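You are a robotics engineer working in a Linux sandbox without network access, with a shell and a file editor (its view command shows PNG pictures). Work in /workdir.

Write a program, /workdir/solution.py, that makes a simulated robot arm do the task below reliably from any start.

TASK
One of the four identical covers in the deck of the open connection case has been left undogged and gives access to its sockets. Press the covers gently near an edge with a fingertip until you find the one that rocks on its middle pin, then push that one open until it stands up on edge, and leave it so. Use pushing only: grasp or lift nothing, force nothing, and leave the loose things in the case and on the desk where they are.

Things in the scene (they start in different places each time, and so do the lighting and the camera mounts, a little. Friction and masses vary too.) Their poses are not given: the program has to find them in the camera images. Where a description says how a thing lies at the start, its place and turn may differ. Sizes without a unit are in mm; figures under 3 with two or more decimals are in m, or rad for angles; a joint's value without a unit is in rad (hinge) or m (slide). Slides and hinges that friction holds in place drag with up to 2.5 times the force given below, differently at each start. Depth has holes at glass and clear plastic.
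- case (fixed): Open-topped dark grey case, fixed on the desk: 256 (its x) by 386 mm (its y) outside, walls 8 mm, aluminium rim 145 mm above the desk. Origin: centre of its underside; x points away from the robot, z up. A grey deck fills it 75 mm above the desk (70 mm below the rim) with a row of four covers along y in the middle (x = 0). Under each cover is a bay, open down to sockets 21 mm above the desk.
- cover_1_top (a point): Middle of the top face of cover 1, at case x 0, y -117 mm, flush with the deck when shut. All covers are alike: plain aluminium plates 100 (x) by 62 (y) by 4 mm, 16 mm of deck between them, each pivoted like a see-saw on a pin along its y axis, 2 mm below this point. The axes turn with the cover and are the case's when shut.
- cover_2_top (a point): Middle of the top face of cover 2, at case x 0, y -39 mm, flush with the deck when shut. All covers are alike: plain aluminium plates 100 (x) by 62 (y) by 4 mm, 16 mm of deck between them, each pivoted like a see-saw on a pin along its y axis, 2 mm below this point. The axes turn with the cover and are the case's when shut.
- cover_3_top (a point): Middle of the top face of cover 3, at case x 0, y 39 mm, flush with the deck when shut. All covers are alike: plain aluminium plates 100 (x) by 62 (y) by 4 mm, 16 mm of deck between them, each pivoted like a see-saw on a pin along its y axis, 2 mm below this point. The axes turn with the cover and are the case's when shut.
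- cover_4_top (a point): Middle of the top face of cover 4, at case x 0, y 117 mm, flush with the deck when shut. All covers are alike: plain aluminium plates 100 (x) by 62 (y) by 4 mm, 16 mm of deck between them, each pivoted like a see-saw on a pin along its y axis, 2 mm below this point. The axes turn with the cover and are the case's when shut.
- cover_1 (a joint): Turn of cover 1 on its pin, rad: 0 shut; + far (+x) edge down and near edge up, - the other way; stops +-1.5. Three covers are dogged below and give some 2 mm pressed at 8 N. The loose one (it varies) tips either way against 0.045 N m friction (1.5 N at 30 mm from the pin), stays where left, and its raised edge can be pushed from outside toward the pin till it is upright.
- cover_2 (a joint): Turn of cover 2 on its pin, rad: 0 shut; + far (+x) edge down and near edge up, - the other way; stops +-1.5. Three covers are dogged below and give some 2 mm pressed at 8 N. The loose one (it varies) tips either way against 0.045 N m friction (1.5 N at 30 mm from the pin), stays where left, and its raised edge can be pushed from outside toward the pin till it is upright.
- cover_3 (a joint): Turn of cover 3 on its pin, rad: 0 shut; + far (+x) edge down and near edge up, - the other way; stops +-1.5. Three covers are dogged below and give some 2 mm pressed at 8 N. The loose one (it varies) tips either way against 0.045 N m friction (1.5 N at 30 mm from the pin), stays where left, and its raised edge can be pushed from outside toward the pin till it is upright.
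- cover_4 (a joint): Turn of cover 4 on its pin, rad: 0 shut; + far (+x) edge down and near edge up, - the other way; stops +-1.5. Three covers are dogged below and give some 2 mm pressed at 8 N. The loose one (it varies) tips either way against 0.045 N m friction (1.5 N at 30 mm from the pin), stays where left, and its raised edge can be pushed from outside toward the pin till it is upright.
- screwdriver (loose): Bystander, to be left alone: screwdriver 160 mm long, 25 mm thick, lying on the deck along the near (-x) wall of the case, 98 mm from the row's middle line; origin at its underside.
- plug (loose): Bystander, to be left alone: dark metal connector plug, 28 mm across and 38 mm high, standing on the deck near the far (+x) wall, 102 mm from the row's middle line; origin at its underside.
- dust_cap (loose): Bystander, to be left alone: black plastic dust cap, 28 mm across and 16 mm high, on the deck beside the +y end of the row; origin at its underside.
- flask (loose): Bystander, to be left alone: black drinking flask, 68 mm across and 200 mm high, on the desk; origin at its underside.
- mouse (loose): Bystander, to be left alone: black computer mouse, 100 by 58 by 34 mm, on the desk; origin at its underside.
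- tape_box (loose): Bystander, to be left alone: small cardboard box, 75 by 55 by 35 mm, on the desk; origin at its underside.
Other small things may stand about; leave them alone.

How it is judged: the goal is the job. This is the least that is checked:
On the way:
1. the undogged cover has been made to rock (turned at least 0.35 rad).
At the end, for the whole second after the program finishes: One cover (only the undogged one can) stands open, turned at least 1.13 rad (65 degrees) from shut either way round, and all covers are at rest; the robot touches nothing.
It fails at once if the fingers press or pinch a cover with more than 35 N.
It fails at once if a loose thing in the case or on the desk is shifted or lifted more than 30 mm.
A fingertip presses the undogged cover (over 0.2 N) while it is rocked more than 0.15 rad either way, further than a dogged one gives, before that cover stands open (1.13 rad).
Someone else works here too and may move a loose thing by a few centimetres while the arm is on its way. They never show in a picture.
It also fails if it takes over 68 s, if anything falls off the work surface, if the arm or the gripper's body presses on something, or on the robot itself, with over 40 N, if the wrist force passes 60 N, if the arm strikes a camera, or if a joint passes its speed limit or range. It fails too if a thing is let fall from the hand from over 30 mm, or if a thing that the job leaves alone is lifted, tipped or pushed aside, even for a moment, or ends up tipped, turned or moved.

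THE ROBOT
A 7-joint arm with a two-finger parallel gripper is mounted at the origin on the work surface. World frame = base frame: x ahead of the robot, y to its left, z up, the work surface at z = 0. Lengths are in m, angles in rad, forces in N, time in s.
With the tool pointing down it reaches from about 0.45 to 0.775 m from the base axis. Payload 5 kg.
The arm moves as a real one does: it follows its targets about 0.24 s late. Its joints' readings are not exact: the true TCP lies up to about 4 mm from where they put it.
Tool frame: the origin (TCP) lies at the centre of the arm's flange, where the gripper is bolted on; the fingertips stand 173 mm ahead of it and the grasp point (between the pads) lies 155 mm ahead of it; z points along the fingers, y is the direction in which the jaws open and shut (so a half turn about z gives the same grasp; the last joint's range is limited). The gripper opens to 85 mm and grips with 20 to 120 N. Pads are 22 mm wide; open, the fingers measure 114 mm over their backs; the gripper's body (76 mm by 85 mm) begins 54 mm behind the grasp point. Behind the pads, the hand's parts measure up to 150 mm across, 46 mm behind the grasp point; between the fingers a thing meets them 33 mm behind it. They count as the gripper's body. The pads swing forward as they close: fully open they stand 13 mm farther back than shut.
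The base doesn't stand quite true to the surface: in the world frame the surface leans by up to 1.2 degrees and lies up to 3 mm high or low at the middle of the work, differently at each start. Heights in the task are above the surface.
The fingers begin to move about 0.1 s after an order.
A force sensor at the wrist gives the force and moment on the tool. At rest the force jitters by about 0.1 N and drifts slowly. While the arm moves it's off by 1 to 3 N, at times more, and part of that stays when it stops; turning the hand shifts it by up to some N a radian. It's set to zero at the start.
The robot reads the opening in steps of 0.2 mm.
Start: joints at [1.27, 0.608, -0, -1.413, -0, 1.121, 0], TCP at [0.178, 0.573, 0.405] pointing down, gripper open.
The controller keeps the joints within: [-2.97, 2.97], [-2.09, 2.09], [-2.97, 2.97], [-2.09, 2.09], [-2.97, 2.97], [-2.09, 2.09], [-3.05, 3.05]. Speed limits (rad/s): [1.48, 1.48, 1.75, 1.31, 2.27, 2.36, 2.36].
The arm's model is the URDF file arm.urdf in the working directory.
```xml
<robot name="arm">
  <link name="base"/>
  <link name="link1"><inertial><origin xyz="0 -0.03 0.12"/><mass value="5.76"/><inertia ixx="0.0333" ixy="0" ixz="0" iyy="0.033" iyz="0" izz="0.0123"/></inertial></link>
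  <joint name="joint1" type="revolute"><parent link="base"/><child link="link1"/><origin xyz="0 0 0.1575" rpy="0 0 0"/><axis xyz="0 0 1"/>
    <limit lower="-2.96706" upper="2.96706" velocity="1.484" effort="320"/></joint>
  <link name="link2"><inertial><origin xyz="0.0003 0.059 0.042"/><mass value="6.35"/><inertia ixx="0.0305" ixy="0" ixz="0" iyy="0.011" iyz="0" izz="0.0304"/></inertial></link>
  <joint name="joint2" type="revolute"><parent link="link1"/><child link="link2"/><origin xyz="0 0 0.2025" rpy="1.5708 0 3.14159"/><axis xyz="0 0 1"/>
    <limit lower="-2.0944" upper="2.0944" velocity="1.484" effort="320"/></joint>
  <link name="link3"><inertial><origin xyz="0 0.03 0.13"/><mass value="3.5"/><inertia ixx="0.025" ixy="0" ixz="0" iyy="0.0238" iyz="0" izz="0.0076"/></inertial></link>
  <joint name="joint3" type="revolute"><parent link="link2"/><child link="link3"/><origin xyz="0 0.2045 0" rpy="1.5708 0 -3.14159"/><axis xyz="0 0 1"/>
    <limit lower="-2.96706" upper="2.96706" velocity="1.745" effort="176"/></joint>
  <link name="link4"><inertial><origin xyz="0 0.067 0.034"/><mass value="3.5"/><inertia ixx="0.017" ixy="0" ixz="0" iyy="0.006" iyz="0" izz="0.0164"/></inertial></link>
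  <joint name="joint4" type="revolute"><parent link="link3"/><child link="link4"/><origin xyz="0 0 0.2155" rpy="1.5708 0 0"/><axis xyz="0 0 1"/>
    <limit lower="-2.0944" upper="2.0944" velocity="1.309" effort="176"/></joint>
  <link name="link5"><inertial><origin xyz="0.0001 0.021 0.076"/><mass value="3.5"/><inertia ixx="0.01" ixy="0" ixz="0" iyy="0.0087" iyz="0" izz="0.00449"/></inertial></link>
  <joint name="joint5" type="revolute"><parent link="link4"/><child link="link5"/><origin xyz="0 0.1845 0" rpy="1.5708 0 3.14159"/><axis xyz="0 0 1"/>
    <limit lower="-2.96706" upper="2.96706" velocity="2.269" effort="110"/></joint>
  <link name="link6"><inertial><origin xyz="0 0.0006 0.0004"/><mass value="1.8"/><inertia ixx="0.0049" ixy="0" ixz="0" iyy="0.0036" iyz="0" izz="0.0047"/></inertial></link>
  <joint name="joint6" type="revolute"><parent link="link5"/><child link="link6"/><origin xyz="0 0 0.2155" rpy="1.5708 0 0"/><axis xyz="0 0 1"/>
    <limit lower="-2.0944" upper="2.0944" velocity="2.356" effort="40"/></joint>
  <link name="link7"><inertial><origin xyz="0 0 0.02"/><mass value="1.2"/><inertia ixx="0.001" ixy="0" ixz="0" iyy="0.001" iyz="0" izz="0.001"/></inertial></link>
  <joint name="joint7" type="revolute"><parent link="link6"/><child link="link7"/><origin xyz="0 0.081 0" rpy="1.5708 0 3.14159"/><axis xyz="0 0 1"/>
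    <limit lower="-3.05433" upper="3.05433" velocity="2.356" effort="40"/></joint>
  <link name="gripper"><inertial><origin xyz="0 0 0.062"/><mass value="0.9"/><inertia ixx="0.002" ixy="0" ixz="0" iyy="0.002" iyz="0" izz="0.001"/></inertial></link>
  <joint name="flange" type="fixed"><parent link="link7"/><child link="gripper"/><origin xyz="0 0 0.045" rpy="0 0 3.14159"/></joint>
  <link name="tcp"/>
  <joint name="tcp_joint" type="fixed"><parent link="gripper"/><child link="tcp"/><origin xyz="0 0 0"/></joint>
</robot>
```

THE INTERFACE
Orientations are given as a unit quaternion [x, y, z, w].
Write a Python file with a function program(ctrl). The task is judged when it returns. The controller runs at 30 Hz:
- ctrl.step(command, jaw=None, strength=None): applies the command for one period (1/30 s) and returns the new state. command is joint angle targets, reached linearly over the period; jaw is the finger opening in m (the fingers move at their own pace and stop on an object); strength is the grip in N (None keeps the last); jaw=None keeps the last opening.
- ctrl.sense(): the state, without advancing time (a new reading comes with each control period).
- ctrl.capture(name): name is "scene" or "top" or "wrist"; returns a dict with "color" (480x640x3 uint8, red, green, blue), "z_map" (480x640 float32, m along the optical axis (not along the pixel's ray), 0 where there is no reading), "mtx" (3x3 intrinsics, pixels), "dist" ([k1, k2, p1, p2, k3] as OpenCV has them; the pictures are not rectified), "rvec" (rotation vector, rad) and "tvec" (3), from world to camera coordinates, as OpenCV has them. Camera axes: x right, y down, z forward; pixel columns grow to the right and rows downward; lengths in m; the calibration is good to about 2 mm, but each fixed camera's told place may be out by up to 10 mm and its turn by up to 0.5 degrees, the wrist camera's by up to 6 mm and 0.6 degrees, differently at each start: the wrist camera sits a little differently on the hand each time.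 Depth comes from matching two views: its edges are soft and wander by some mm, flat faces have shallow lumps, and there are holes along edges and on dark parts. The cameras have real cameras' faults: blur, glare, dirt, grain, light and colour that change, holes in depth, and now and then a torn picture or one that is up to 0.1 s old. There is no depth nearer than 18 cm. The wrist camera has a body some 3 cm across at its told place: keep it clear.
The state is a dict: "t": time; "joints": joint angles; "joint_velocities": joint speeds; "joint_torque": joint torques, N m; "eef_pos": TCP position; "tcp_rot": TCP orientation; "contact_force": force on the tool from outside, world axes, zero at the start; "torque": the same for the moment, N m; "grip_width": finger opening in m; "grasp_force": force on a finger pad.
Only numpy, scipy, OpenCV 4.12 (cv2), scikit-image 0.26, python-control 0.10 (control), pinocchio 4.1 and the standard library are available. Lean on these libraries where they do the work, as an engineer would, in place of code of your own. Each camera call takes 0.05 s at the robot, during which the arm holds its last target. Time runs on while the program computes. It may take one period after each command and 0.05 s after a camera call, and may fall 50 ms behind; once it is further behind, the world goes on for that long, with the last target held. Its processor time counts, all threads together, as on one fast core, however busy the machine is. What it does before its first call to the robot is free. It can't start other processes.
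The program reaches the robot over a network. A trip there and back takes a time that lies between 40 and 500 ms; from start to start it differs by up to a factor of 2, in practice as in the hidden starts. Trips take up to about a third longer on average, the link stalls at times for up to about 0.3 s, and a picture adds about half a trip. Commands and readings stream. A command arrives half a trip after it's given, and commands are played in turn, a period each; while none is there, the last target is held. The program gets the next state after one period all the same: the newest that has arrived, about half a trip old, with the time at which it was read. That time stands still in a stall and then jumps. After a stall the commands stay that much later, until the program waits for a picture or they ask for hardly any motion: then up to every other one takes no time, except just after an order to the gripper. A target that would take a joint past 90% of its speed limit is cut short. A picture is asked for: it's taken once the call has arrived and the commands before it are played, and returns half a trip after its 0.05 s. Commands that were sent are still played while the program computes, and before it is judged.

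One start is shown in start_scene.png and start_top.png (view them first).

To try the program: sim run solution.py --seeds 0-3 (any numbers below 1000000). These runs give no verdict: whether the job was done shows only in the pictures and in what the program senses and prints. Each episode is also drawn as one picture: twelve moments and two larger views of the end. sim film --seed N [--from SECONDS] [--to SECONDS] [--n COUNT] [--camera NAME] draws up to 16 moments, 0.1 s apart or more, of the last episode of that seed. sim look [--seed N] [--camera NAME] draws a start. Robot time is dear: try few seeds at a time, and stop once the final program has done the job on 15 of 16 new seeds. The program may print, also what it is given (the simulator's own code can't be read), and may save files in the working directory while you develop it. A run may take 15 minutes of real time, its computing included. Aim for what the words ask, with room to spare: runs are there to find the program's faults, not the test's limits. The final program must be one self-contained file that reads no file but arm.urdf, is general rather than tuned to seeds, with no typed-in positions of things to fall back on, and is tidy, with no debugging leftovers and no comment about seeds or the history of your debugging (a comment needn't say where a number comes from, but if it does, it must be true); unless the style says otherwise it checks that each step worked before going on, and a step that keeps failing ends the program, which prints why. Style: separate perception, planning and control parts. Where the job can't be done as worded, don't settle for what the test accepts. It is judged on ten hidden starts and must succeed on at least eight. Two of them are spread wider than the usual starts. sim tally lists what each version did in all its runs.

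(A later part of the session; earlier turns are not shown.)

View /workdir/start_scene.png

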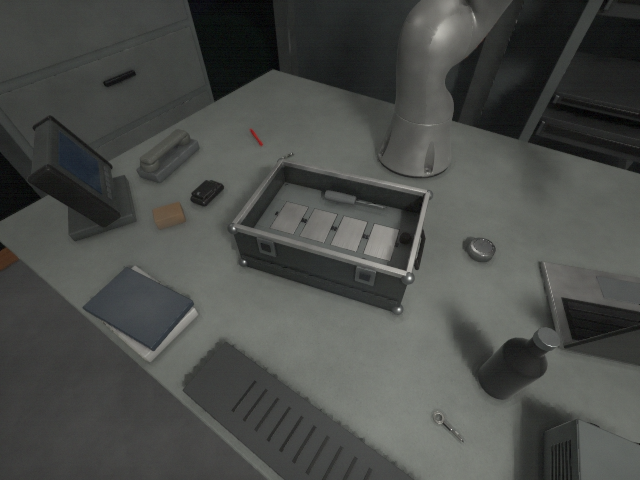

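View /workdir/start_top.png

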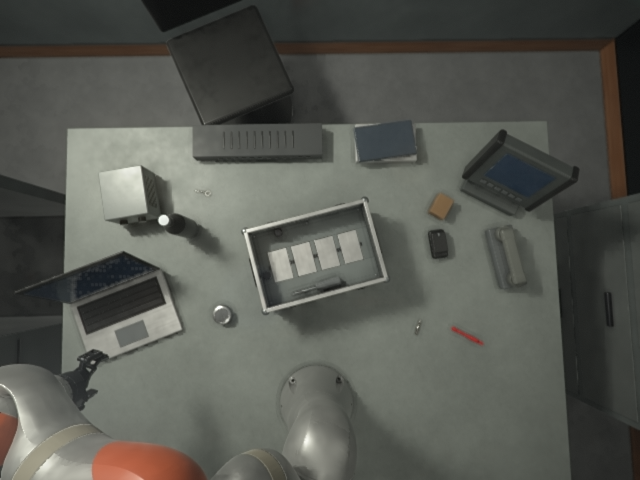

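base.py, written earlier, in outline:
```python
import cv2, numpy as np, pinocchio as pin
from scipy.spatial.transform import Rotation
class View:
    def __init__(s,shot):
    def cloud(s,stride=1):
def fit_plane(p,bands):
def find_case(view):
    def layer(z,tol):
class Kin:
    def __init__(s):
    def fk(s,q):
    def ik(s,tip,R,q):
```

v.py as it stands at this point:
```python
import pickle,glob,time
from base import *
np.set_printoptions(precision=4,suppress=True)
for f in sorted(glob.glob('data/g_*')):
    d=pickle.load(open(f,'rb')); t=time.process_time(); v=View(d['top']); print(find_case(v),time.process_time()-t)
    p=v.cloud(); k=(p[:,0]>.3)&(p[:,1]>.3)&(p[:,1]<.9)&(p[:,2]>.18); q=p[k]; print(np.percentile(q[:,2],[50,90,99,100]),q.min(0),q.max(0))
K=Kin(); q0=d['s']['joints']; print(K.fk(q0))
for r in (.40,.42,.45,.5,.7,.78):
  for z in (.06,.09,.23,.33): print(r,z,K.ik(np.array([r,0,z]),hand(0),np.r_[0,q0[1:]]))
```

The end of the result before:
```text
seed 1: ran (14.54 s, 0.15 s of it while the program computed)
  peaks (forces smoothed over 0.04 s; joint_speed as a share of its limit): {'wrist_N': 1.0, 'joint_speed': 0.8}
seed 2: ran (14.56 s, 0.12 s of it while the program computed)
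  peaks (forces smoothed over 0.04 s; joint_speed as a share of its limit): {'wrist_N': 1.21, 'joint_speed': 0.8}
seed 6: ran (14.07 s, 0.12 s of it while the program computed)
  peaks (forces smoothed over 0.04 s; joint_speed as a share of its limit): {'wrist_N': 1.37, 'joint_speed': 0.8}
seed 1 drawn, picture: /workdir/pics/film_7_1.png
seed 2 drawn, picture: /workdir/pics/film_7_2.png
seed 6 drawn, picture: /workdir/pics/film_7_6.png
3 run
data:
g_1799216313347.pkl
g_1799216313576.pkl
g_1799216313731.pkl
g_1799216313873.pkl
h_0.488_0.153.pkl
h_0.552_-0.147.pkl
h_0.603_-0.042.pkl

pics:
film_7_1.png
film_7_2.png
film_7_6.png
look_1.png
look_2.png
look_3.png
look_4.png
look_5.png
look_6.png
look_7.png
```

```bash
cd /workdir; cat > v.py <<'E'
import pickle,glob,time
from base import *
np.set_printoptions(precision=4,suppress=True,linewidth=150)
rows=[]
for f in sorted(glob.glob('data/h_*')):
    d=pickle.load(open(f,'rb'))
    rows.append(np.hstack([d[k]['color'][...,::-1] for k in('a','b','scene')]))
cv2.imwrite('m.png',np.vstack(rows))
import matplotlib; matplotlib.use('Agg'); import matplotlib.pyplot as P
fig,ax=P.subplots(3,3,figsize=(18,11)); K=Kin()
for i,f in enumerate(sorted(glob.glob('data/h_*'))):
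    L=pickle.load(open(f,'rb'))['log']
    ax[0,i].plot([s['contact_force'] for _,s in L])
    ax[1,i].plot([(K.fk(q)[0]-K.fk(s['joints'])[0])*1e3 for q,s in L]); ax[1,i].set_ylim(-5,5);ax[1,i].grid()
    ax[2,i].plot(np.diff([s['t'] for _,s in L]))
P.savefig('p.png')
E
python v.py
```

View /workdir/m.png

View /workdir/p.png

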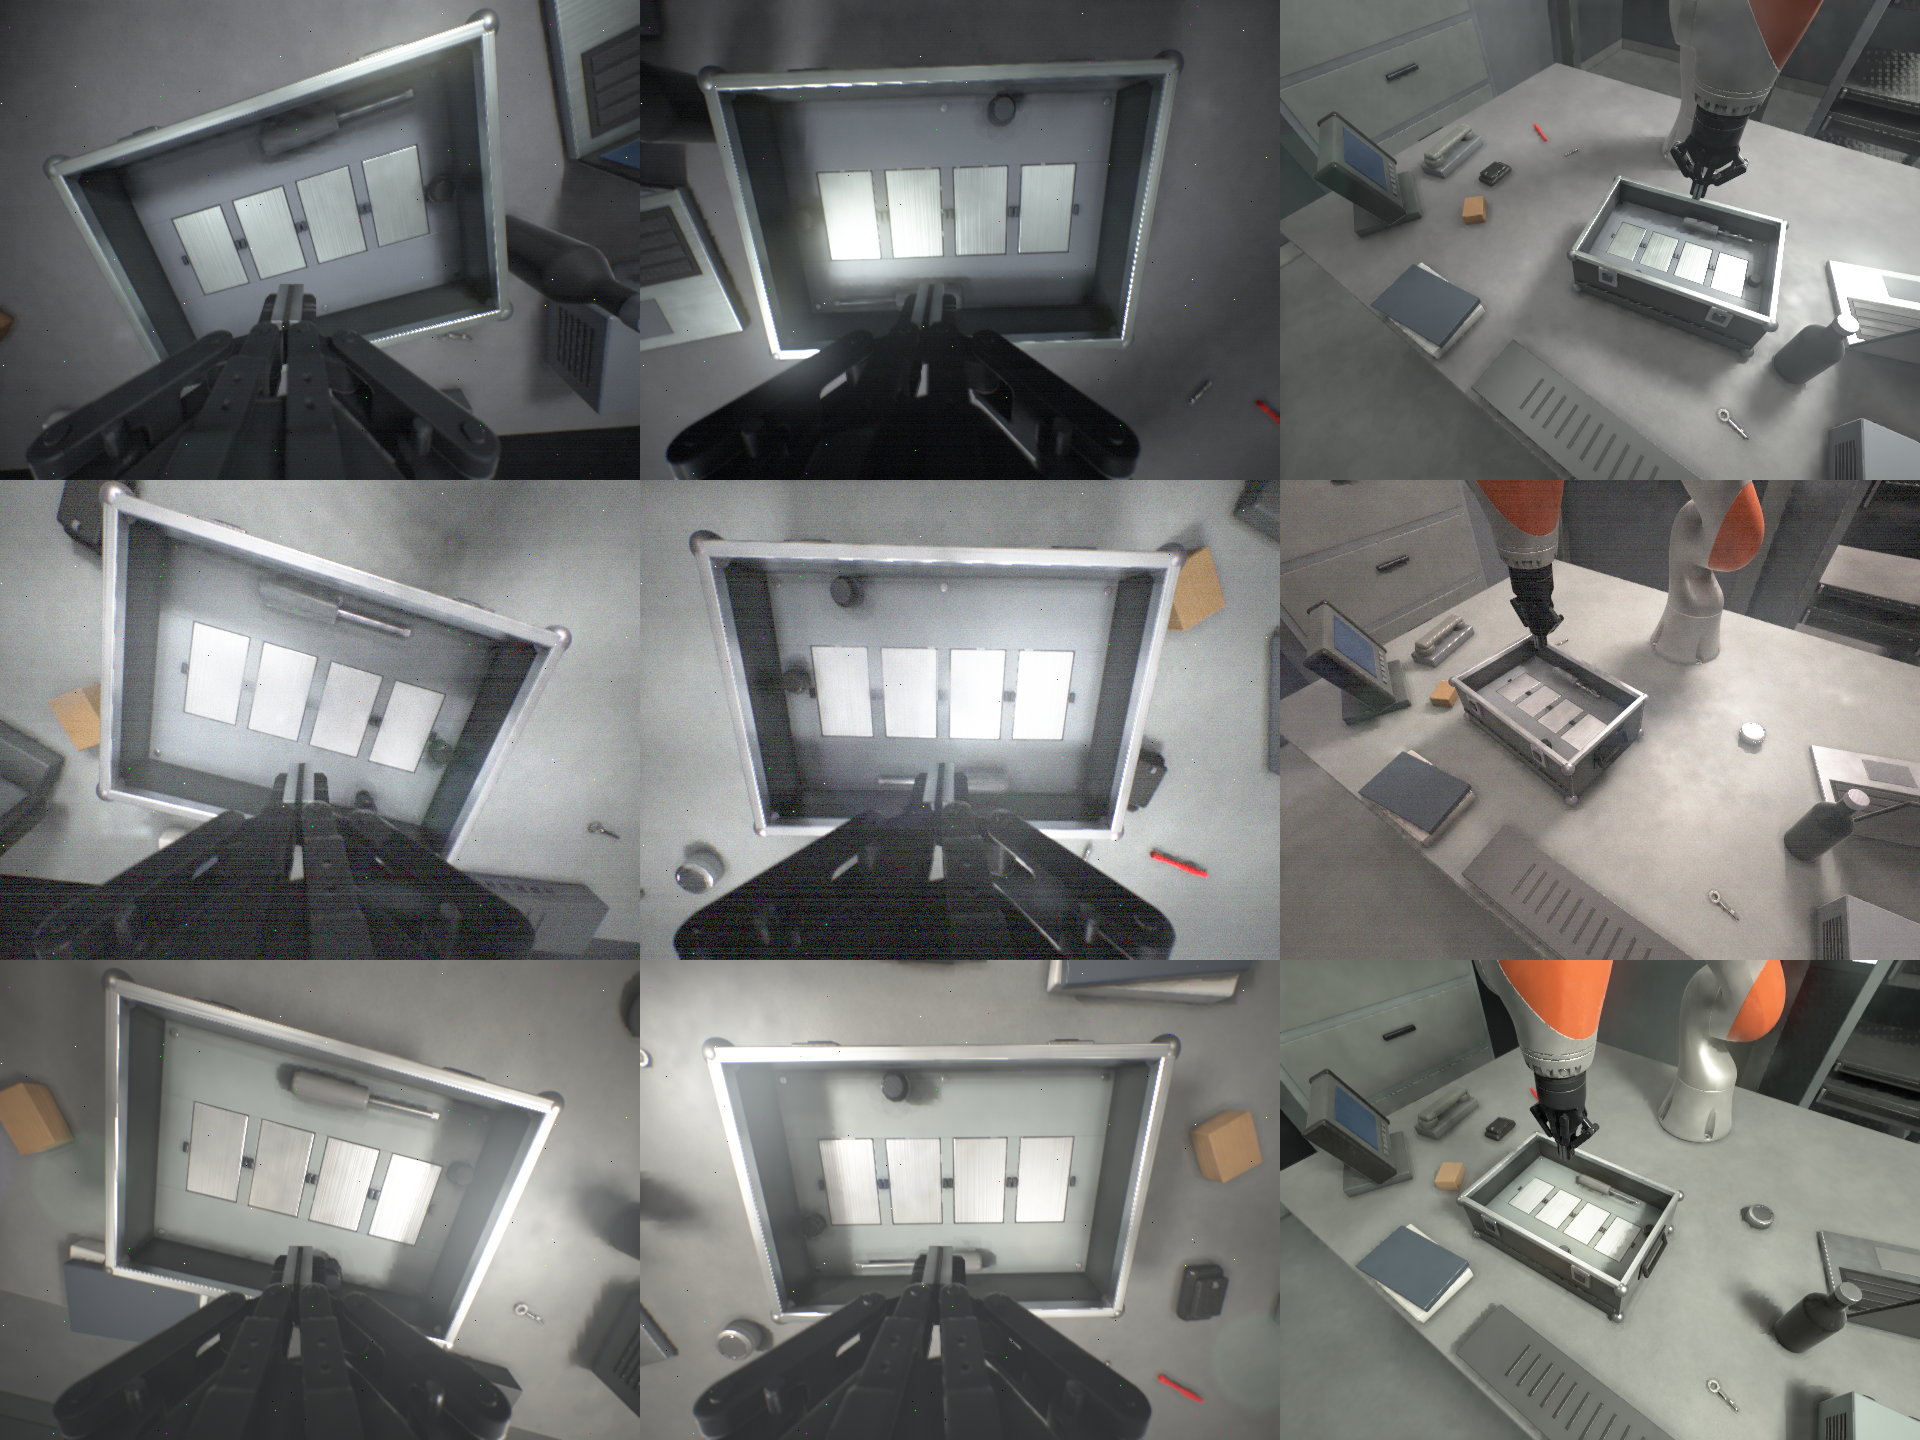

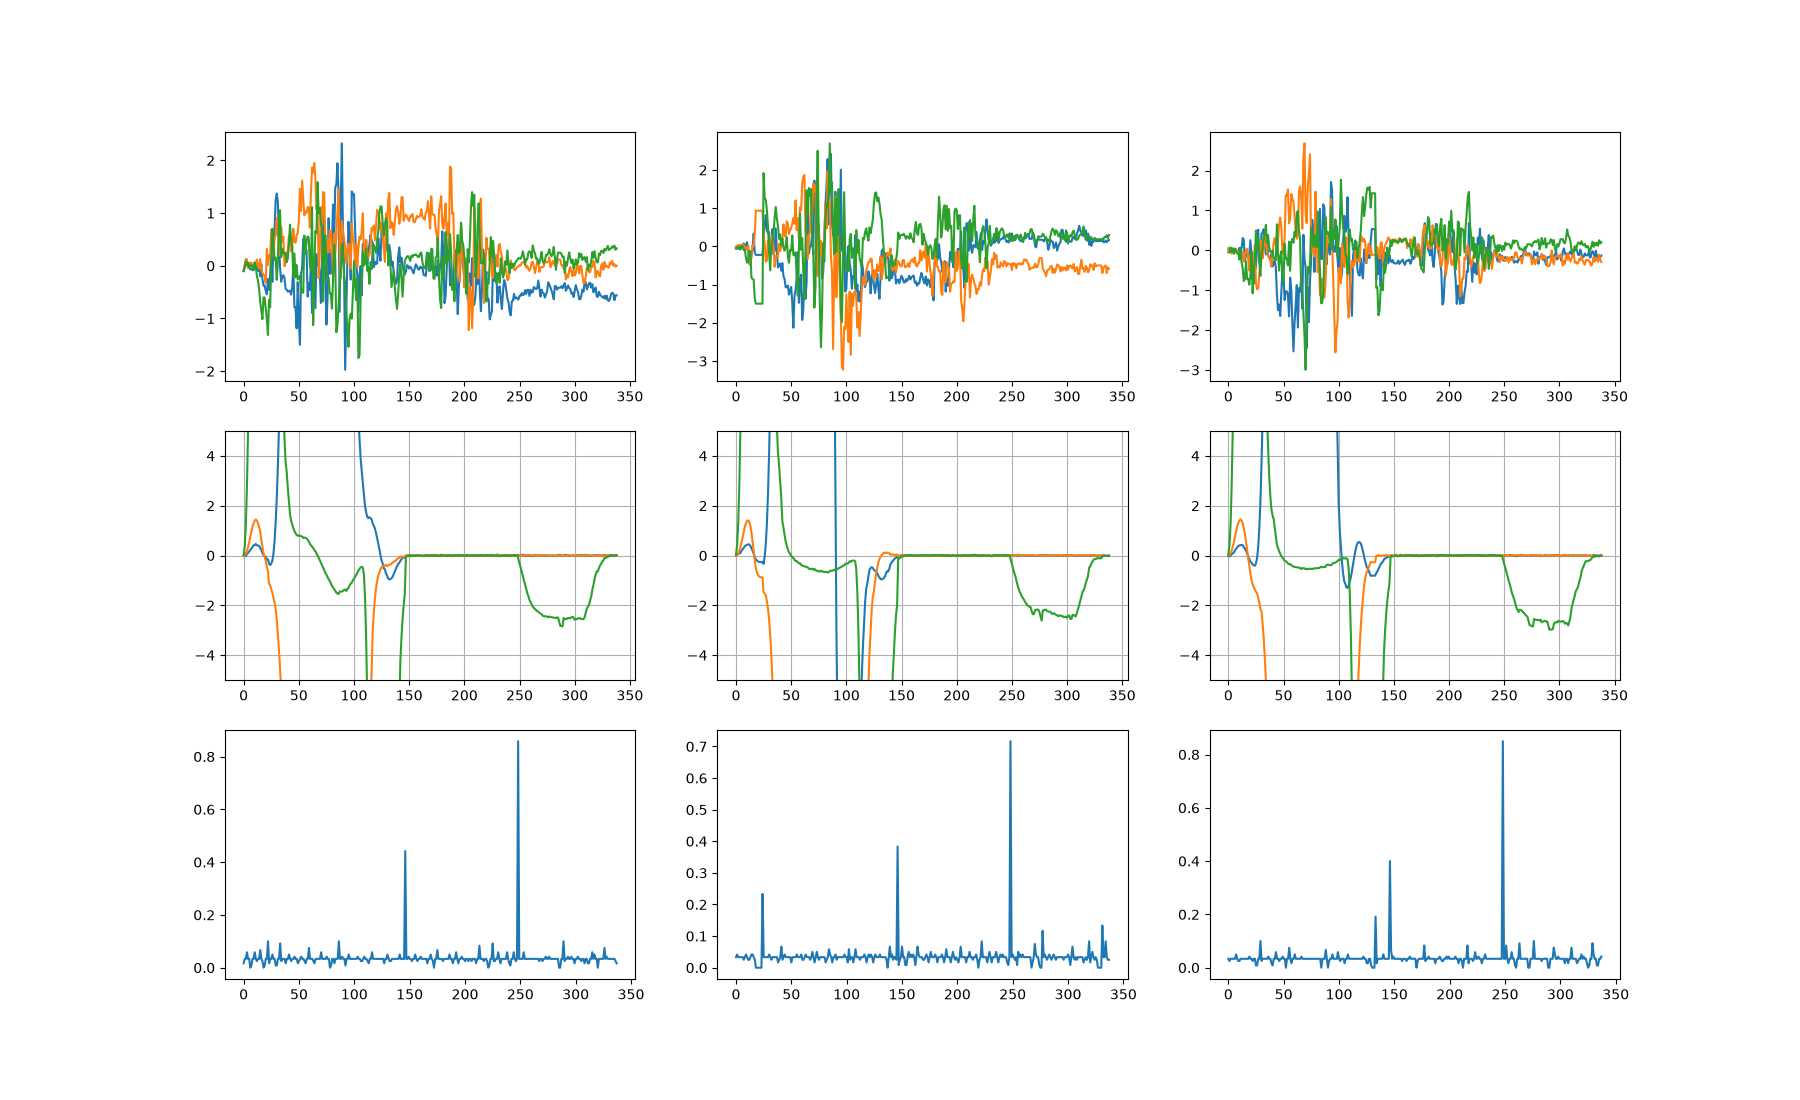

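```bash
cd /workdir; cat > v.py <<'E'
import pickle,glob,time
from base import *
from scipy import ndimage,optimize
np.set_printoptions(precision=4,suppress=True,linewidth=150)
CY=np.array([-.117,-.039,.039,.117])
def frame(x,y,yaw,pl):
    n=np.array([-pl[0],-pl[1],1]);n/=np.linalg.norm(n)
    ex=np.array([np.cos(yaw),np.sin(yaw),0]);ex[2]=ex[:2]@pl[:2];ex/=np.linalg.norm(ex)
    return np.array([x,y,pl@[x,y,1]]),np.column_stack([ex,np.cross(n,ex),n])
ims=[];hs=[]
for f in sorted(glob.glob('data/h_*')):
    d=pickle.load(open(f,'rb')); x,y,yaw,desk=d['coarse']; print(desk)
    row=[];hr=[]
    for k in 'ab':
        v=View(d[k]); o,R=frame(x,y,yaw,desk+[0,0,.075]); P=v.cloud(); L=(P-o)@R
        m=(abs(L[:,0])<.07)&(abs(L[:,1])<.15)&(abs(L[:,2])<.03)
        pl=fit_plane(P[m],(.01,.004,.002)); o,R=frame(x,y,yaw,pl)
        gx,gy=np.mgrid[-130:131,-200:201]*.001
        W=o+np.stack([gx,gy,0*gx],-1).reshape(-1,3)@R.T
        uv=cv2.projectPoints(W,v.rvec,v.tvec,v.mtx,v.dist)[0].reshape(*gx.shape,2).astype('f4')
        I=cv2.remap(v.gray,uv,None,cv2.INTER_LINEAR)
        pts=[];nr=[]
        for cy in CY:
            for s in(-1,1):
                for t in np.linspace(-.027,.027,19): pts.append((s*.05,cy+t));nr.append((s,0))
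                for t in np.linspace(.01,.046,10):
                    for e in(-1,1): pts.append((e*t,cy+s*.031));nr.append((0,s))
        pts=np.array(pts);nr=np.array(nr)
        G=cv2.GaussianBlur(I,(0,0),1.)
        def sc(p):
            c,s=np.cos(p[2]/100),np.sin(p[2]/100);M=np.array([[c,-s],[s,c]])*(1+p[3]/100)
            g=lambda q:ndimage.map_coordinates(G,((q@M.T)*1000+p[:2]+(130,200)).T,order=1)
            return -np.mean(np.tanh((g(pts-.0015*nr)-g(pts+.0012*nr))/40))
        b=min(((sc(np.array([a,b_,c,0])),a,b_,c) for a in range(-24,25,3) for b_ in range(-24,25,3) for c in (-3,0,3)))
        p0=np.r_[b[1:],0.]
        r=optimize.minimize(sc,p0,method='Nelder-Mead',options=dict(initial_simplex=np.vstack([p0,p0+np.eye(4)])))
        print(k,pl,r.x,r.fun,o+R@np.r_[r.x[:2]/1e3,0])
        row.append(I)
        L=(P-o)@R; H=np.zeros((131,201));ij=np.round(L[:,:2]*500+(65,100)).astype(int);m=(ij>=0).all(1)&(ij<(131,201)).all(1);H[ij[m,0],ij[m,1]]=L[m,2]
        hr.append(cv2.resize(cv2.applyColorMap(np.clip((H+.005)/.03*255,0,255).astype('u1'),cv2.COLORMAP_TURBO),(401,261),interpolation=0))
    ims.append(np.hstack([cv2.cvtColor(np.hstack(row).astype('u1'),cv2.COLOR_GRAY2BGR)]+hr))
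cv2.imwrite('m.png',np.vstack(ims))
E
python v.py
```

View /workdir/m.png

```text
[-0.0185  0.006   0.0033]
a [-0.0122  0.0005  0.0824] [  9.5614 -10.1456   3.4718  -0.3594] -0.7207612991333008 [0.4985 0.144  0.0763]
b [-0.02    0.0056  0.0852] [ 2.4426 -0.5177  3.5934 -0.397 ] -0.7855666875839233 [0.49   0.1524 0.0763]
[-0.0119 -0.0017  0.0088]
a [-0.0058  0.004   0.0843] [ 5.3372  8.302  -1.9431 -0.19  ] -0.7473291754722595 [ 0.5587 -0.1398  0.0805]
b [-0.0153  0.0112  0.0906] [ 1.7335  4.9976 -1.9611 -0.0779] -0.7485665678977966 [ 0.5547 -0.1427  0.0805]
[0.004  0.0161 0.0052]
a [0.006  0.0231 0.0709] [ 2.1894  5.9925  0.9483 -0.5995] -0.7251506447792053 [ 0.6044 -0.0364  0.0737]
b [0.0061 0.0135 0.0707] [-8.3672  0.3509  0.717  -0.4148] -0.71152263879776 [ 0.5941 -0.0426  0.0737]
```

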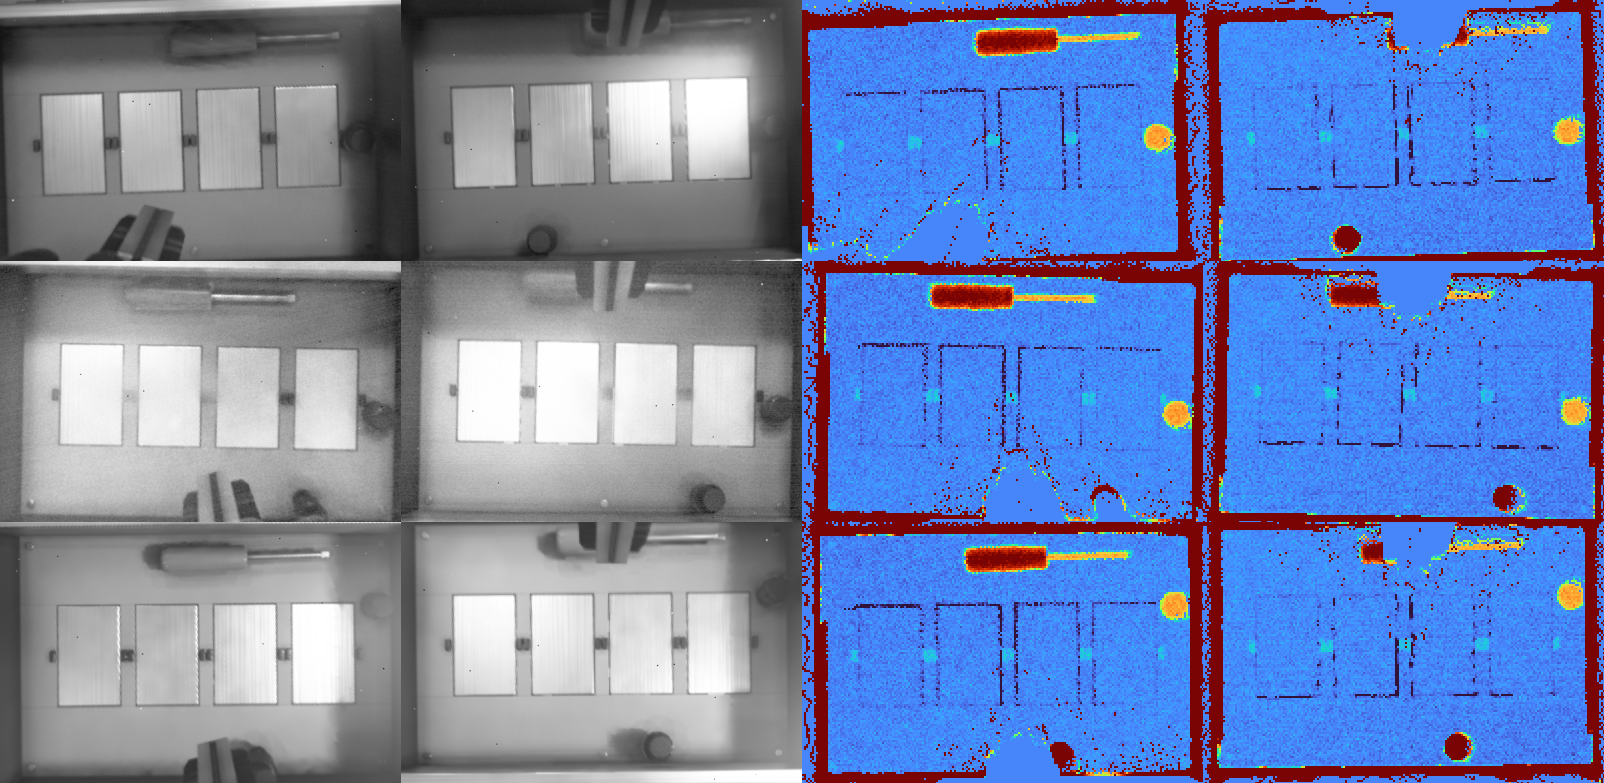

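```bash
cd /workdir; cat > solution.py <<'E'
"""Find the undogged cover of the connection case by touch and push it upright.

The top camera finds the case and the wrist camera fixes the row of covers. The
shut fingertips press the far edge of one cover after another. The one that
yields is rocked half open, and its raised near edge is then pushed to the pin.

Units are m, rad, N and s. The deck frame has the case's axes and its origin in
the middle of the row of covers, level with the deck.
"""
from dataclasses import dataclass

import cv2
import numpy as np
import pinocchio as pin
from scipy import ndimage, optimize
from scipy.spatial import cKDTree
from scipy.spatial.transform import Rotation

# The case
CASE_HALF = np.array([0.128, 0.193])
WALL = 0.008
DECK_HEIGHT = 0.075
RIM_HEIGHT = 0.145
COVER_Y = (-0.117, -0.039, 0.039, 0.117)
COVER_HALF = np.array([0.050, 0.031])
PIN_DEPTH = 0.002

# The robot
PERIOD = 1 / 30
JOINT_RANGE = np.array([2.97, 2.09, 2.97, 2.09, 2.97, 2.09, 3.05]) - 0.02
JOINT_SPEED = 0.7 * np.array([1.48, 1.48, 1.75, 1.31, 2.27, 2.36, 2.36])
TIP_AHEAD = 0.173
PAD_HALF = 0.011
# Rough outline of the shut hand: height above the tips, half size in tool x and y.
HAND_OUTLINE = np.array([[0.000, 0.011, 0.015], [0.033, 0.014, 0.016], [0.048, 0.020, 0.028],
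                         [0.068, 0.020, 0.046], [0.072, 0.038, 0.050], [0.090, 0.038, 0.064]])

# The motions
TRAVEL_HEIGHT = 0.33        # fingertips above the desk when setting out
SURVEY_HEIGHT = 0.185       # fingertips above the deck for the survey pictures
SURVEY_TURN = 2.6           # turn of the hand between the two survey pictures
LEAN = np.radians(8)        # the hand leans, so that the tips' far edge touches first
PRESS_X = 0.043             # where that edge meets a cover
ROCK_ANGLE = 0.92
MIN_ROCK_ANGLE = 0.65       # enough to get a fingertip behind the raised edge
OPEN_ANGLE = 1.44           # just short of the stop
MIN_OPEN_ANGLE = 1.30
TOUCH_FORCE = 0.6
DOGGED_FORCE = 6.0
PUSH_FORCE = 10.0
BUMP_FORCE = 15.0
TRIES = 3


class Failure(Exception):
    """A step did not work; the message says why."""


# ------------------------------------------------------------------ perception

@dataclass
class Frame:
    """A pose in the world: origin and axes (columns)."""
    origin: np.ndarray
    axes: np.ndarray

    @classmethod
    def upright(cls, origin, normal, heading):
        z = normal / np.linalg.norm(normal)
        x = heading - (heading @ z) * z
        x = x / np.linalg.norm(x)
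        return cls(np.asarray(origin, float), np.column_stack([x, np.cross(z, x), z]))

    def world(self, points):
        return np.asarray(points) @ self.axes.T + self.origin

    def local(self, points):
        return (np.asarray(points) - self.origin) @ self.axes


class Picture:
    """One camera shot, with its depth as a cloud of world points."""

    def __init__(self, shot):
        self.gray = cv2.cvtColor(shot["color"], cv2.COLOR_RGB2GRAY).astype(np.float32)
        self.rvec, self.tvec, self.mtx, self.dist = (
            np.asarray(shot[key], float) for key in ("rvec", "tvec", "mtx", "dist"))
        depth = shot["z_map"]
        # Depth is smeared around large holes, such as the one the fingers leave.
        holes = cv2.morphologyEx((depth <= 0).astype(np.uint8), cv2.MORPH_OPEN, np.ones((15, 15)))
        v, u = np.nonzero((depth > 0) & (cv2.dilate(holes, np.ones((11, 11))) == 0))
        if len(u) < 1000:
            raise Failure("the picture has no depth")
        pixels = np.column_stack([u, v]).astype(np.float32)[:, None]
        rays = cv2.undistortPoints(pixels, self.mtx, self.dist)[:, 0]
        points = np.column_stack([rays, np.ones(len(rays))]) * depth[v, u, None]
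        self.cloud = (points - self.tvec.ravel()) @ cv2.Rodrigues(self.rvec)[0]

    def brightness(self, points):
        """Grey values at a grid of world points."""
        uv = cv2.projectPoints(points.reshape(-1, 3), self.rvec, self.tvec, self.mtx, self.dist)[0]
        uv = uv.reshape(*points.shape[:2], 2).astype(np.float32)
        return cv2.remap(self.gray, uv, None, cv2.INTER_LINEAR)


def fit_plane(points, bands):
    """Fit z = a x + b y + c to the points within ever narrower bands of it."""
    if len(points) < 300:
        raise Failure("too little depth to fit a plane")
    design = np.column_stack([points[:, :2], np.ones(len(points))])
    plane = np.array([0, 0, np.median(points[:, 2])])
    for band in bands:
        near = np.abs(points[:, 2] - design @ plane) < band
        plane = np.linalg.lstsq(design[near], points[near, 2], rcond=None)[0]
    return plane


def frame_on_plane(plane, xy, heading):
    return Frame.upright([*xy, plane @ [*xy, 1]], np.array([-plane[0], -plane[1], 1]), heading)


def find_case(picture):
    """Rough deck frame: the place in the height map with a deck inside a rim."""
    corner, cell, shape = np.array([0.15, -0.6]), 0.005, (160, 240)
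    cells = np.floor((picture.cloud[:, :2] - corner) / cell).astype(int)
    inside = ((cells >= 0) & (cells < shape)).all(axis=1)
    points, cells = picture.cloud[inside], cells[inside]
    desk = fit_plane(points[np.abs(points[:, 2]) < 0.035][::7], (0.02, 0.01, 0.006))
    height = points[:, 2] - points[:, :2] @ desk[:2] - desk[2]

    def layer(level, tolerance):
        grid = np.zeros(shape, np.float32)
        grid[tuple(cells[np.abs(height - level) < tolerance].T)] = 1
        return grid

    def share(grid, mask):
        kernel = (mask / mask.sum()).astype(np.float32)
        return cv2.filter2D(grid, -1, kernel, borderType=cv2.BORDER_CONSTANT)

    deck, rim = layer(DECK_HEIGHT, 0.015), layer(RIM_HEIGHT, 0.02)
    gx, gy = np.mgrid[-48:49, -48:49] * cell
    matches = []
    for yaw in np.radians(np.arange(-75, 76, 3)):
        c, s = np.cos(yaw), np.sin(yaw)
        outside = np.maximum(np.abs(gx * c + gy * s) - CASE_HALF[0],
                             np.abs(gy * c - gx * s) - CASE_HALF[1])
        score = share(deck, outside < -0.02) * share(rim, np.abs(outside + WALL / 2) < 0.006)
        matches.append((score.max(), np.unravel_index(score.argmax(), shape), (c, s, 0)))
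    score, index, heading = max(matches)
    if score < 0.35:
        raise Failure(f"no case in the top picture (match {score:.2f})")
    xy = corner + (np.array(index) + 0.5) * cell
    return frame_on_plane(desk + [0, 0, DECK_HEIGHT], xy, np.array(heading))


def cover_outlines():
    """Points on the covers' edges, away from the pins, and their outward normals."""
    half_x, half_y = COVER_HALF
    rows = []
    for y in COVER_Y:
        for side in (-1, 1):
            rows += [(side * half_x, y + t, side, 0) for t in np.linspace(-0.027, 0.027, 19)]
            rows += [(end * t, y + side * half_y, 0, side)
                     for t in np.linspace(0.010, 0.046, 10) for end in (-1, 1)]
    return np.hsplit(np.array(rows), 2)


def find_row(picture, rough):
    """Deck frame in one wrist picture: plane from depth, place from the covers' edges."""
    local = rough.local(picture.cloud)
    on_deck = (np.abs(local) < (0.07, 0.15, 0.035)).all(axis=1)
    plane = fit_plane(picture.cloud[on_deck], (0.01, 0.004, 0.002))
    base = frame_on_plane(plane, rough.origin[:2], rough.axes[:, 0])

    # Plan view of the deck at 1 mm a pixel; a pose in it is (mm, mm, degrees).
    gx, gy = np.mgrid[-110:111, -200:201] / 1000
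    plan = cv2.GaussianBlur(picture.brightness(base.world(np.dstack([gx, gy, 0 * gx]))), (0, 0), 1)
    edges, normals = cover_outlines()
    pairs = np.vstack([1000 * edges - 1.5 * normals, 1000 * edges + 1.2 * normals])

    def turn(pose):
        return Rotation.from_euler("z", pose[2], degrees=True).as_matrix()

    def cost(pose):
        at = pairs @ turn(pose)[:2, :2].T + pose[:2] + (110, 200)
        cover, gap = ndimage.map_coordinates(plan, at.T, order=1).reshape(2, -1)
        return -np.mean(np.tanh((cover - gap) / 30))

    shifts = range(-30, 31, 3)
    pose = min((np.array([x, y, yaw], float) for x in shifts for y in shifts
                for yaw in (-4, -2, 0, 2, 4)), key=cost)
    fit = optimize.minimize(cost, pose, method="Nelder-Mead", options={
        "initial_simplex": np.vstack([pose, pose + np.eye(3)]), "xatol": 0.02, "fatol": 1e-3})
    if -fit.fun < 0.35:
        raise Failure(f"the covers' edges are not clear (match {-fit.fun:.2f})")
    return Frame(base.world([*fit.x[:2] / 1000, 0]), base.axes @ turn(fit.x))


def cancel_mount_error(frames, hand_axes):
    """True deck frame from two sightings: the camera's error turns with the hand."""
    first, second = frames
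    gap = second.local(first.origin)
    if (np.linalg.norm(gap[:2]) > 0.03 or abs(gap[2]) > 0.004
            or first.axes[:, 0] @ second.axes[:, 0] < np.cos(np.radians(2))):
        raise Failure("the two wrist pictures disagree about the covers")
    design = np.vstack([np.hstack([np.eye(3), axes[:, :2]]) for axes in hand_axes])

    def fixed_part(vectors):
        return np.linalg.lstsq(design, np.concatenate(vectors), rcond=None)[0][:3]

    return Frame.upright(fixed_part([f.origin for f in frames]),
                         fixed_part([f.axes[:, 2] for f in frames]),
                         first.axes[:, 0] + second.axes[:, 0])


def find_obstacles(picture, deck):
    """Points (deck frame) of the things that lie in the case beside the covers."""
    local = deck.local(picture.cloud)
    inside = (np.abs(local[:, :2]) < CASE_HALF - WALL - 0.008).all(axis=1)
    over_row = (np.abs(local[:, :2]) < COVER_HALF + (0, COVER_Y[-1]) + 0.002).all(axis=1)
    points = local[inside & ~over_row & (local[:, 2] > 0.008) & (local[:, 2] < 0.05)]
    if len(points) == 0:
        return points
    return points[cKDTree(points).query_ball_point(points, 0.003, return_length=True) >= 10]


def cover_angle(picture, deck, cover):
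    """Turn of a cover whose near half stands above the deck, or 0 if it lies flat."""
    x, y, z = (deck.local(picture.cloud) - (0, COVER_Y[cover], -PIN_DEPTH)).T
    radius = np.hypot(x, z)
    band = (np.abs(y) < 0.022) & (radius > 0.024) & (radius < 0.045)
    raised = band & (z > 0.007)
    if raised.sum() < 60:
        if (band & (x < 0) & (z > -0.003)).sum() < 200:
            raise Failure(f"cover {cover + 1} is not to be seen")
        return 0.0
    angles = np.arctan2(z[raised], -x[raised]) - np.arcsin(PIN_DEPTH / radius[raised])
    counts, bins = np.histogram(angles, np.arange(-0.2, np.pi, 0.05))
    return float(np.median(angles[np.abs(angles - bins[counts.argmax()] - 0.025) < 0.1]))


# -------------------------------------------------------------------- planning

class Kinematics:
    """Poses of the shut fingertips. Joint 3 is held, which keeps the elbow up."""
    MOVING = [0, 1, 3, 4, 5, 6]

    def __init__(self):
        self.model = pin.buildModelFromUrdf("arm.urdf")
        self.data = self.model.createData()
        self.tcp = self.model.getFrameId("tcp")

    def forward(self, joints):
        pin.framesForwardKinematics(self.model, self.data, np.asarray(joints, float))
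        pose = self.data.oMf[self.tcp]
        return pose.translation + TIP_AHEAD * pose.rotation[:, 2], pose.rotation.copy()

    def inverse(self, tip, axes, seed):
        joints = np.array(seed, float)
        flange = tip - TIP_AHEAD * axes[:, 2]
        for _ in range(60):
            jacobian = pin.computeFrameJacobian(
                self.model, self.data, joints, self.tcp, pin.LOCAL_WORLD_ALIGNED)[:, self.MOVING]
            pose = pin.updateFramePlacement(self.model, self.data, self.tcp)
            error = np.r_[flange - pose.translation, pin.log3(axes @ pose.rotation.T)]
            if np.abs(error).max() < 1e-6 and (np.abs(joints) < JOINT_RANGE).all():
                return joints
            step = np.linalg.solve(jacobian.T @ jacobian + 1e-6 * np.eye(6), jacobian.T @ error)
            joints[self.MOVING] += step / max(1, np.abs(step).max() / 0.4)
        raise Failure(f"the point {np.round(tip, 3)} is out of reach")


def hand_axes(lean):
    """Tool axes in the deck frame: fingers down, jaws along the row, wrist leaning to +x."""
    return Rotation.from_euler("YX", [lean, np.pi]).as_matrix()


HAND = hand_axes(LEAN)
PAD_EDGE = PAD_HALF * HAND[:, 0]    # from the middle of the tips to their far edge


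def lane(cover):
    """The y at which a cover is worked: a little inward, away from the end walls."""
    return 0.95 * COVER_Y[cover]


def on_cover(cover, angle, along, above):
    """A point of a turned cover, given by its x and z from the pin when shut."""
    c, s = np.cos(angle), np.sin(angle)
    return np.array([along * c + above * s, lane(cover), above * c - along * s - PIN_DEPTH])


def press_point(cover, height):
    """Fingertip place with the tips' far edge at a height over the spot to press."""
    return np.array([PRESS_X, lane(cover), height]) - PAD_EDGE


def rock_path(cover):
    """The tips' near edge rides down on one spot of the cover's far half."""
    spot = PRESS_X - 2 * PAD_HALF
    return np.array([on_cover(cover, angle, spot, PIN_DEPTH) + PAD_EDGE
                     for angle in np.linspace(LEAN, ROCK_ANGLE, 12)])


def push_path(cover, start, end):
    """The fingers' side takes the raised edge along its arc, from a gap behind it.

    The fingers rise a little faster than the edge, so that friction cannot jam it.
    """
    path = [on_cover(cover, angle, -COVER_HALF[0], -PIN_DEPTH) - PAD_EDGE + overlap * HAND[:, 2]
            for angle, overlap in zip(np.linspace(start, end, 12), np.linspace(0.011, 0.008, 12))]
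    return np.array([path[0] - (0.006, 0, 0)] + path)


def look_point(cover):
    """From here the wrist camera sees a cover's raised half past the fingers."""
    return np.array([0.0, COVER_Y[cover] - 0.05 * np.sign(COVER_Y[cover]), 0.115])


def check_clear(path, obstacles, margin=0.002):
    """Fail if the hand would come near a loose thing with the tips on this path."""
    heights, half_x, half_y = HAND_OUTLINE.T
    for tip in path:
        x, y, z = ((obstacles - tip) @ HAND).T
        if np.any((-z > -margin) & (np.abs(x) < np.interp(-z, heights, half_x) + margin)
                  & (np.abs(y) < np.interp(-z, heights, half_y) + margin)):
            raise Failure("a loose thing lies in the hand's way")


# --------------------------------------------------------------------- control

class Arm:
    """Moves the shut hand, and watches the wrist force as it goes."""

    def __init__(self, ctrl, kinematics):
        self.ctrl, self.kin = ctrl, kinematics
        self.state = ctrl.sense()
        self.target = np.array(self.state["joints"], float)
        self.force_zero = np.zeros(3)

    @property
    def tip(self):
        """Where the fingertips were at the last reading."""
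        return self.kin.forward(self.state["joints"])[0]

    @property
    def force(self):
        return np.asarray(self.state["contact_force"]) - self.force_zero

    def send(self, joints):
        self.target = joints
        self.state = self.ctrl.step(joints, jaw=0.0, strength=20)

    def settle(self):
        """Wait until the arm has reached its target, then zero the force."""
        forces = []
        for _ in range(90):
            self.send(self.target)
            forces.append(self.state["contact_force"])
            if len(forces) >= 5 and np.abs(self.state["joints"] - self.target).max() < 6e-4:
                self.force_zero = np.mean(forces[-4:], axis=0)
                return
        raise Failure("the arm does not reach its target")

    def glide(self, joints_at, duration):
        """Run through joints_at(0..1) smoothly in free space; go back at a bump."""
        count = int(np.ceil(duration / PERIOD))
        limit = BUMP_FORCE + np.linalg.norm(self.force)
        for share in (1 - np.cos(np.pi * np.arange(1, count + 1) / count)) / 2:
            self.send(joints_at(share))
            if np.linalg.norm(self.force) > limit:
                self.swing(np.array(self.state["joints"]), guarded=False)
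                raise Failure("the hand bumped into something")

    def swing(self, joints, shortest=0.3, guarded=True):
        """Move in joint space."""
        start, change = self.target, joints - self.target
        duration = max(shortest, np.pi / 2 * np.max(np.abs(change) / JOINT_SPEED))
        if guarded:
            self.glide(lambda share: start + share * change, duration)
        else:
            for share in np.linspace(0, 1, int(duration / PERIOD)):
                self.send(start + share * change)

    def move(self, tip):
        """Move the fingertips in a straight line, keeping the hand's turn."""
        start, axes = self.kin.forward(self.target)
        duration = 0.2 + 3 * np.sqrt(np.linalg.norm(tip - start))
        self.glide(lambda share: self.kin.inverse(start + share * (tip - start), axes, self.target),
                   duration * 0.8)

    def creep(self, path, lead, speed):
        """Feel along a path; yields each period, so that the caller can stop it.

        Readings come late, so the target is kept within lead(distance left) of the last
        known place. That bounds the force of an unforeseen contact, also in a stall.
        """
        start, axes = self.kin.forward(self.target)
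        path = np.vstack([start, path])
        marks = np.r_[0, np.cumsum(np.linalg.norm(np.diff(path, axis=0), axis=1))]
        along = np.linspace(0, marks[-1], int(marks[-1] / 5e-5) + 2)
        points = np.column_stack([np.interp(along, marks, column) for column in path.T])
        sent = 0.0
        for _ in range(int(15 / PERIOD)):
            reached = along[np.argmin(np.linalg.norm(points - self.tip, axis=1))]
            if along[-1] - reached < 0.0006:
                return
            sent = max(sent, min(sent + speed * PERIOD, reached + lead(along[-1] - reached)))
            goal = np.array([np.interp(sent, marks, column) for column in path.T])
            self.send(self.kin.inverse(goal, axes, self.target))
            yield
        raise Failure("the fingertips make no headway")

    def push(self, path, lead, speed):
        """Follow a path in contact. Returns False if stopped by PUSH_FORCE."""
        return all(np.linalg.norm(self.force) < PUSH_FORCE for _ in self.creep(path, lead, speed))

    def probe(self, deepest, up):
        """Press down gently. Returns whether the thing yields, and where it was met."""
        met, recent = self.tip, []

        def lead(_):
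            return max(0.0005, (DOGGED_FORCE + 3 - self.force @ up) / 4000)

        for _ in self.creep([deepest], lead, 0.006):
            recent = recent[-2:] + [self.force @ up]
            if np.median(recent) < TOUCH_FORCE:
                met = self.tip
            if min(recent[-2:]) > DOGGED_FORCE:
                return False, met
            if (met - self.tip) @ up > 0.004:
                return True, met
        return True, None


# ------------------------------------------------------------------------ task

class Job:
    """The steps of the task, each with its check."""

    def __init__(self, ctrl):
        self.ctrl = ctrl
        self.kin = Kinematics()
        self.arm = Arm(ctrl, self.kin)
        self.deck = None            # deck frame for the fingertips
        self.seen_deck = None       # the same as the wrist camera sees it while working
        self.obstacles = None
        self.height_doubt = 0.010   # how far out the deck's height may be

    def look(self, camera, read):
        """Read something from a picture; take another if it is no good."""
        for _ in range(TRIES):
            try:
                return read(Picture(self.ctrl.capture(camera)))
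            except Failure as failure:
                last = failure
        raise last

    def go(self, point):
        self.arm.move(self.deck.world(point))

    def here(self):
        return self.deck.local(self.kin.forward(self.arm.target)[0])

    def survey(self):
        """Find the case, then sight the covers with the hand turned two ways."""
        rough = self.look("top", find_case)
        tip, axes = self.kin.forward(self.arm.target)
        self.arm.move(np.array([tip[0], tip[1], max(tip[2], TRAVEL_HEIGHT)]))
        facing = np.r_[np.arctan2(rough.origin[1], rough.origin[0]), self.arm.target[1:]]
        square = self.kin.inverse(rough.world([0, 0, SURVEY_HEIGHT]),
                                  rough.axes @ hand_axes(0), facing)
        turned = square.copy()
        turned[6] -= np.copysign(SURVEY_TURN, square[6])

        def sight(joints):
            self.arm.swing(joints)
            self.arm.settle()
            picture, frame = self.look("wrist", lambda p: (p, find_row(p, rough)))
            return frame, self.kin.forward(joints)[1], find_obstacles(picture, frame)

        for attempt in range(2):
            frames, hands, obstacles = zip(sight(turned), sight(square))
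            try:
                self.deck = cancel_mount_error(frames, hands)
                break
            except Failure:
                if attempt:
                    raise
        self.seen_deck, self.obstacles = frames[1], np.vstack(obstacles)
        if self.arm.state["grip_width"] > 0.004:
            raise Failure("the fingers did not shut")
        self.arm.swing(self.kin.inverse(self.deck.world(press_point(2, 0.09)),
                                        self.deck.axes @ HAND, self.arm.target), shortest=0.9)

    def yields(self, cover):
        """Press a cover near its far edge; the touch also corrects the deck's height."""
        above = press_point(cover, self.height_doubt)
        deepest = press_point(cover, -self.height_doubt - 0.004)
        check_clear([above, deepest], self.obstacles)
        self.go(above + (0, 0, 0.006))
        self.go(above)
        self.arm.settle()
        loose, met = self.arm.probe(self.deck.world(deepest), self.deck.axes[:, 2])
        if met is not None:
            rise = self.deck.local(met)[2] - press_point(cover, 0)[2]
            self.deck.origin = self.deck.world([0, 0, rise])
            self.height_doubt = 0.003
        if not loose:
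            self.go(press_point(cover, 0.009))
        print(f"cover {cover + 1} {'yields' if loose else 'is dogged'}")
        return loose

    def inspect(self, cover):
        """Rise clear of the cover, then measure its turn and note the loose things."""
        self.go([*self.here()[:2], 0.065])
        self.go(look_point(cover))
        self.arm.settle()
        angle, self.obstacles = self.look("wrist", lambda p: (
            cover_angle(p, self.seen_deck, cover), find_obstacles(p, self.seen_deck)))
        print(f"cover {cover + 1} stands at {np.degrees(angle):.0f} degrees")
        return angle

    def rock(self, cover, extra_depth=0.0):
        """Tip the cover under the fingers half open; returns its turn."""
        path = rock_path(cover) - (0, 0, extra_depth)
        path = path[path[:, 2] < self.here()[2]]
        check_clear(path, self.obstacles)
        self.arm.push(self.deck.world(path), lambda _: 0.004, 0.010)
        self.go(self.here() + (0.004, 0, 0.006))
        return self.inspect(cover)

    def find_and_rock(self):
        """Try the covers in turn; returns the one that rocks, and its turn."""
        for cover in (3, 2, 1, 0, 3, 2, 1, 0):
            if self.yields(cover):
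                angle = self.rock(cover)
                if angle > 0.2:
                    return cover, angle
                self.height_doubt = 0.010
        raise Failure("none of the covers rocks")

    def rock_further(self, cover, angle):
        """Press a cover again that has not come up far enough."""
        shortfall = (ROCK_ANGLE - angle) * (PRESS_X - 2 * PAD_HALF)
        self.go(press_point(cover, 0.065))
        self.go(press_point(cover, 0.003))
        self.arm.settle()
        return self.rock(cover, min(shortfall, 0.008))

    def push_upright(self, cover, angle, end):
        """Push the raised edge toward the pin; returns the cover's turn."""
        path = push_path(cover, angle, end)
        check_clear(path, self.obstacles)
        self.go([*path[0, :2], 0.065])
        self.go(path[0])
        self.arm.settle()
        # The lead shrinks toward the end, where the cover may meet its stop.
        self.arm.push(self.deck.world(path[1:]), lambda left: np.clip(left / 2, 0.002, 0.006), 0.015)
        self.go(self.here() - (0.010, 0, 0))
        return self.inspect(cover)

    def run(self):
        self.survey()
        cover, angle = self.find_and_rock()
        end = OPEN_ANGLE
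        for _ in range(TRIES):
            if angle < MIN_ROCK_ANGLE:
                angle = self.rock_further(cover, angle)
                continue
            angle = self.push_upright(cover, angle, end)
            if angle >= MIN_OPEN_ANGLE:
                print(f"done: cover {cover + 1} is open")
                return
            end += min(OPEN_ANGLE - angle, 0.15)
        raise Failure(f"cover {cover + 1} does not come upright")


def program(ctrl):
    try:
        Job(ctrl).run()
    except Failure as failure:
        print(f"stopped: {failure}")
E
cat > wrap.txt <<'E'

_program=program
def program(ctrl):
    import pickle
    class W:
        log=[];pics=[]
        def sense(s): return ctrl.sense()
        def step(s,q,**k):
            st=ctrl.step(q,**k); s.log.append((np.array(q),st)); return st
        def capture(s,n):
            c=ctrl.capture(n); s.pics.append((len(s.log),n,c)); return c
    w=W(); j=Job(w)
    try: j.run()
    except Failure as f: print('stopped',f)
    w.pics.append((len(w.log),'scene',ctrl.capture('scene')))
    fr=lambda f:None if f is None else (f.origin,f.axes)
    name='data/r_%.3f_%.3f.pkl'%tuple(j.seen_deck.origin[:2]) if j.deck else 'data/r_fail.pkl'
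    print(name)
    pickle.dump(dict(log=w.log,pics=w.pics,deck=fr(j.deck),seen=fr(j.seen_deck)),open(name,'wb'))
E
cat > t.py <<'E'
import pickle,glob,time
from solution import *
np.set_printoptions(precision=4,suppress=True,linewidth=150)
K=Kinematics()
for f in sorted(glob.glob('data/g_*')):
    d=pickle.load(open(f,'rb')); r=find_case(Picture(d['top'])); print(r.origin,r.axes[:,0])
for f in sorted(glob.glob('data/h_*')):
    d=pickle.load(open(f,'rb')); x,y,yaw,desk=d['coarse']
    r=frame_on_plane(desk+[0,0,.075],(x,y),np.array([np.cos(yaw),np.sin(yaw),0]))
    t=time.time();P=[Picture(d[k]) for k in 'ab']; F=[find_row(p,r) for p in P]; print(time.time()-t)
    D=cancel_mount_error(F,[K.forward(d[k]['joints'])[1] for k in('sa','sb')]); print(F[0].origin,F[1].origin,D.origin,D.axes[:,2])
    O=np.vstack([find_obstacles(p,f) for p,f in zip(P,F)]); print(len(O),[cover_angle(P[1],F[1],c) for c in range(4)])
    for c in range(4):
        for p in(rock_path(c),push_path(c,.9,1.44)):
            check_clear(p,O)
            for w in p: K.inverse(D.world(w),D.axes@HAND,d['sb']['joints'])
print(HAND,PAD_EDGE,rock_path(0)[[0,-1]],push_path(0,.9,1.44)[[0,1,-1]])
E
python t.py
```

```text
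[0.5625 0.0625 0.0723] [ 0.8659 -0.5001 -0.012 ]
[ 0.5275 -0.1325  0.0751] [0.9985 0.0524 0.0165]
[ 0.6025 -0.0425  0.0819] [0.9986 0.0523 0.0048]
[0.4875 0.1525 0.0702] [ 0.9875  0.1566 -0.0173]
1.483764886856079
[0.4985 0.144  0.0763] [0.49   0.1524 0.0763] [0.4948 0.1487 0.0763] [ 0.0158 -0.0035  0.9999]
3815 [0.0, 0.0, 0.0, 0.0]
1.3182258605957031
[ 0.5586 -0.1398  0.0805] [ 0.5547 -0.1427  0.0805] [ 0.5569 -0.1415  0.0805] [ 0.011  -0.007   0.9999]
4591 [0.0, 0.0, 0.0, 0.0]
1.4170055389404297
[ 0.6044 -0.0363  0.0737] [ 0.5941 -0.0426  0.0737] [ 0.5996 -0.0401  0.0737] [-0.0066 -0.0183  0.9998]
3868 [0.0, 0.0, 0.0, 0.0]
[[ 0.9903  0.     -0.1392]
 [ 0.     -1.     -0.    ]
 [-0.1392  0.     -0.9903]] [ 0.0109  0.     -0.0015] [[ 0.032  -0.1111 -0.0045]
 [ 0.0252 -0.1111 -0.019 ]] [[-0.0511 -0.1111  0.0266]
 [-0.0451 -0.1111  0.0266]
 [-0.0205 -0.1111  0.0409]]
```

```bash
cd /workdir; cat solution.py wrap.txt > dev.py; sim run dev.py --seeds 1,4
```

```text
seed 1: ran (34.72 s, 0.55 s of it while the program computed)
  peaks (forces smoothed over 0.04 s; joint_speed as a share of its limit): {'wrist_N': 3.63, 'joint_speed': 0.68}
  printed:
    cover 4 yields
    cover 4 stands at 49 degrees
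    cover 4 stands at 84 degrees
    done: cover 4 is open
    data/r_0.490_0.152.pkl
seed 4: ran (31.62 s, 0.5 s of it while the program computed)
  peaks (forces smoothed over 0.04 s; joint_speed as a share of its limit): {'wrist_N': 4.66, 'joint_speed': 0.68}
  printed:
    cover 4 yields
    cover 4 stands at 49 degrees
    cover 4 stands at 82 degrees
    done: cover 4 is open
    data/r_0.570_0.064.pkl
seed 1 drawn, picture: /workdir/pics/film_9_1.png
seed 4 drawn, picture: /workdir/pics/film_9_4.png
2 run
```

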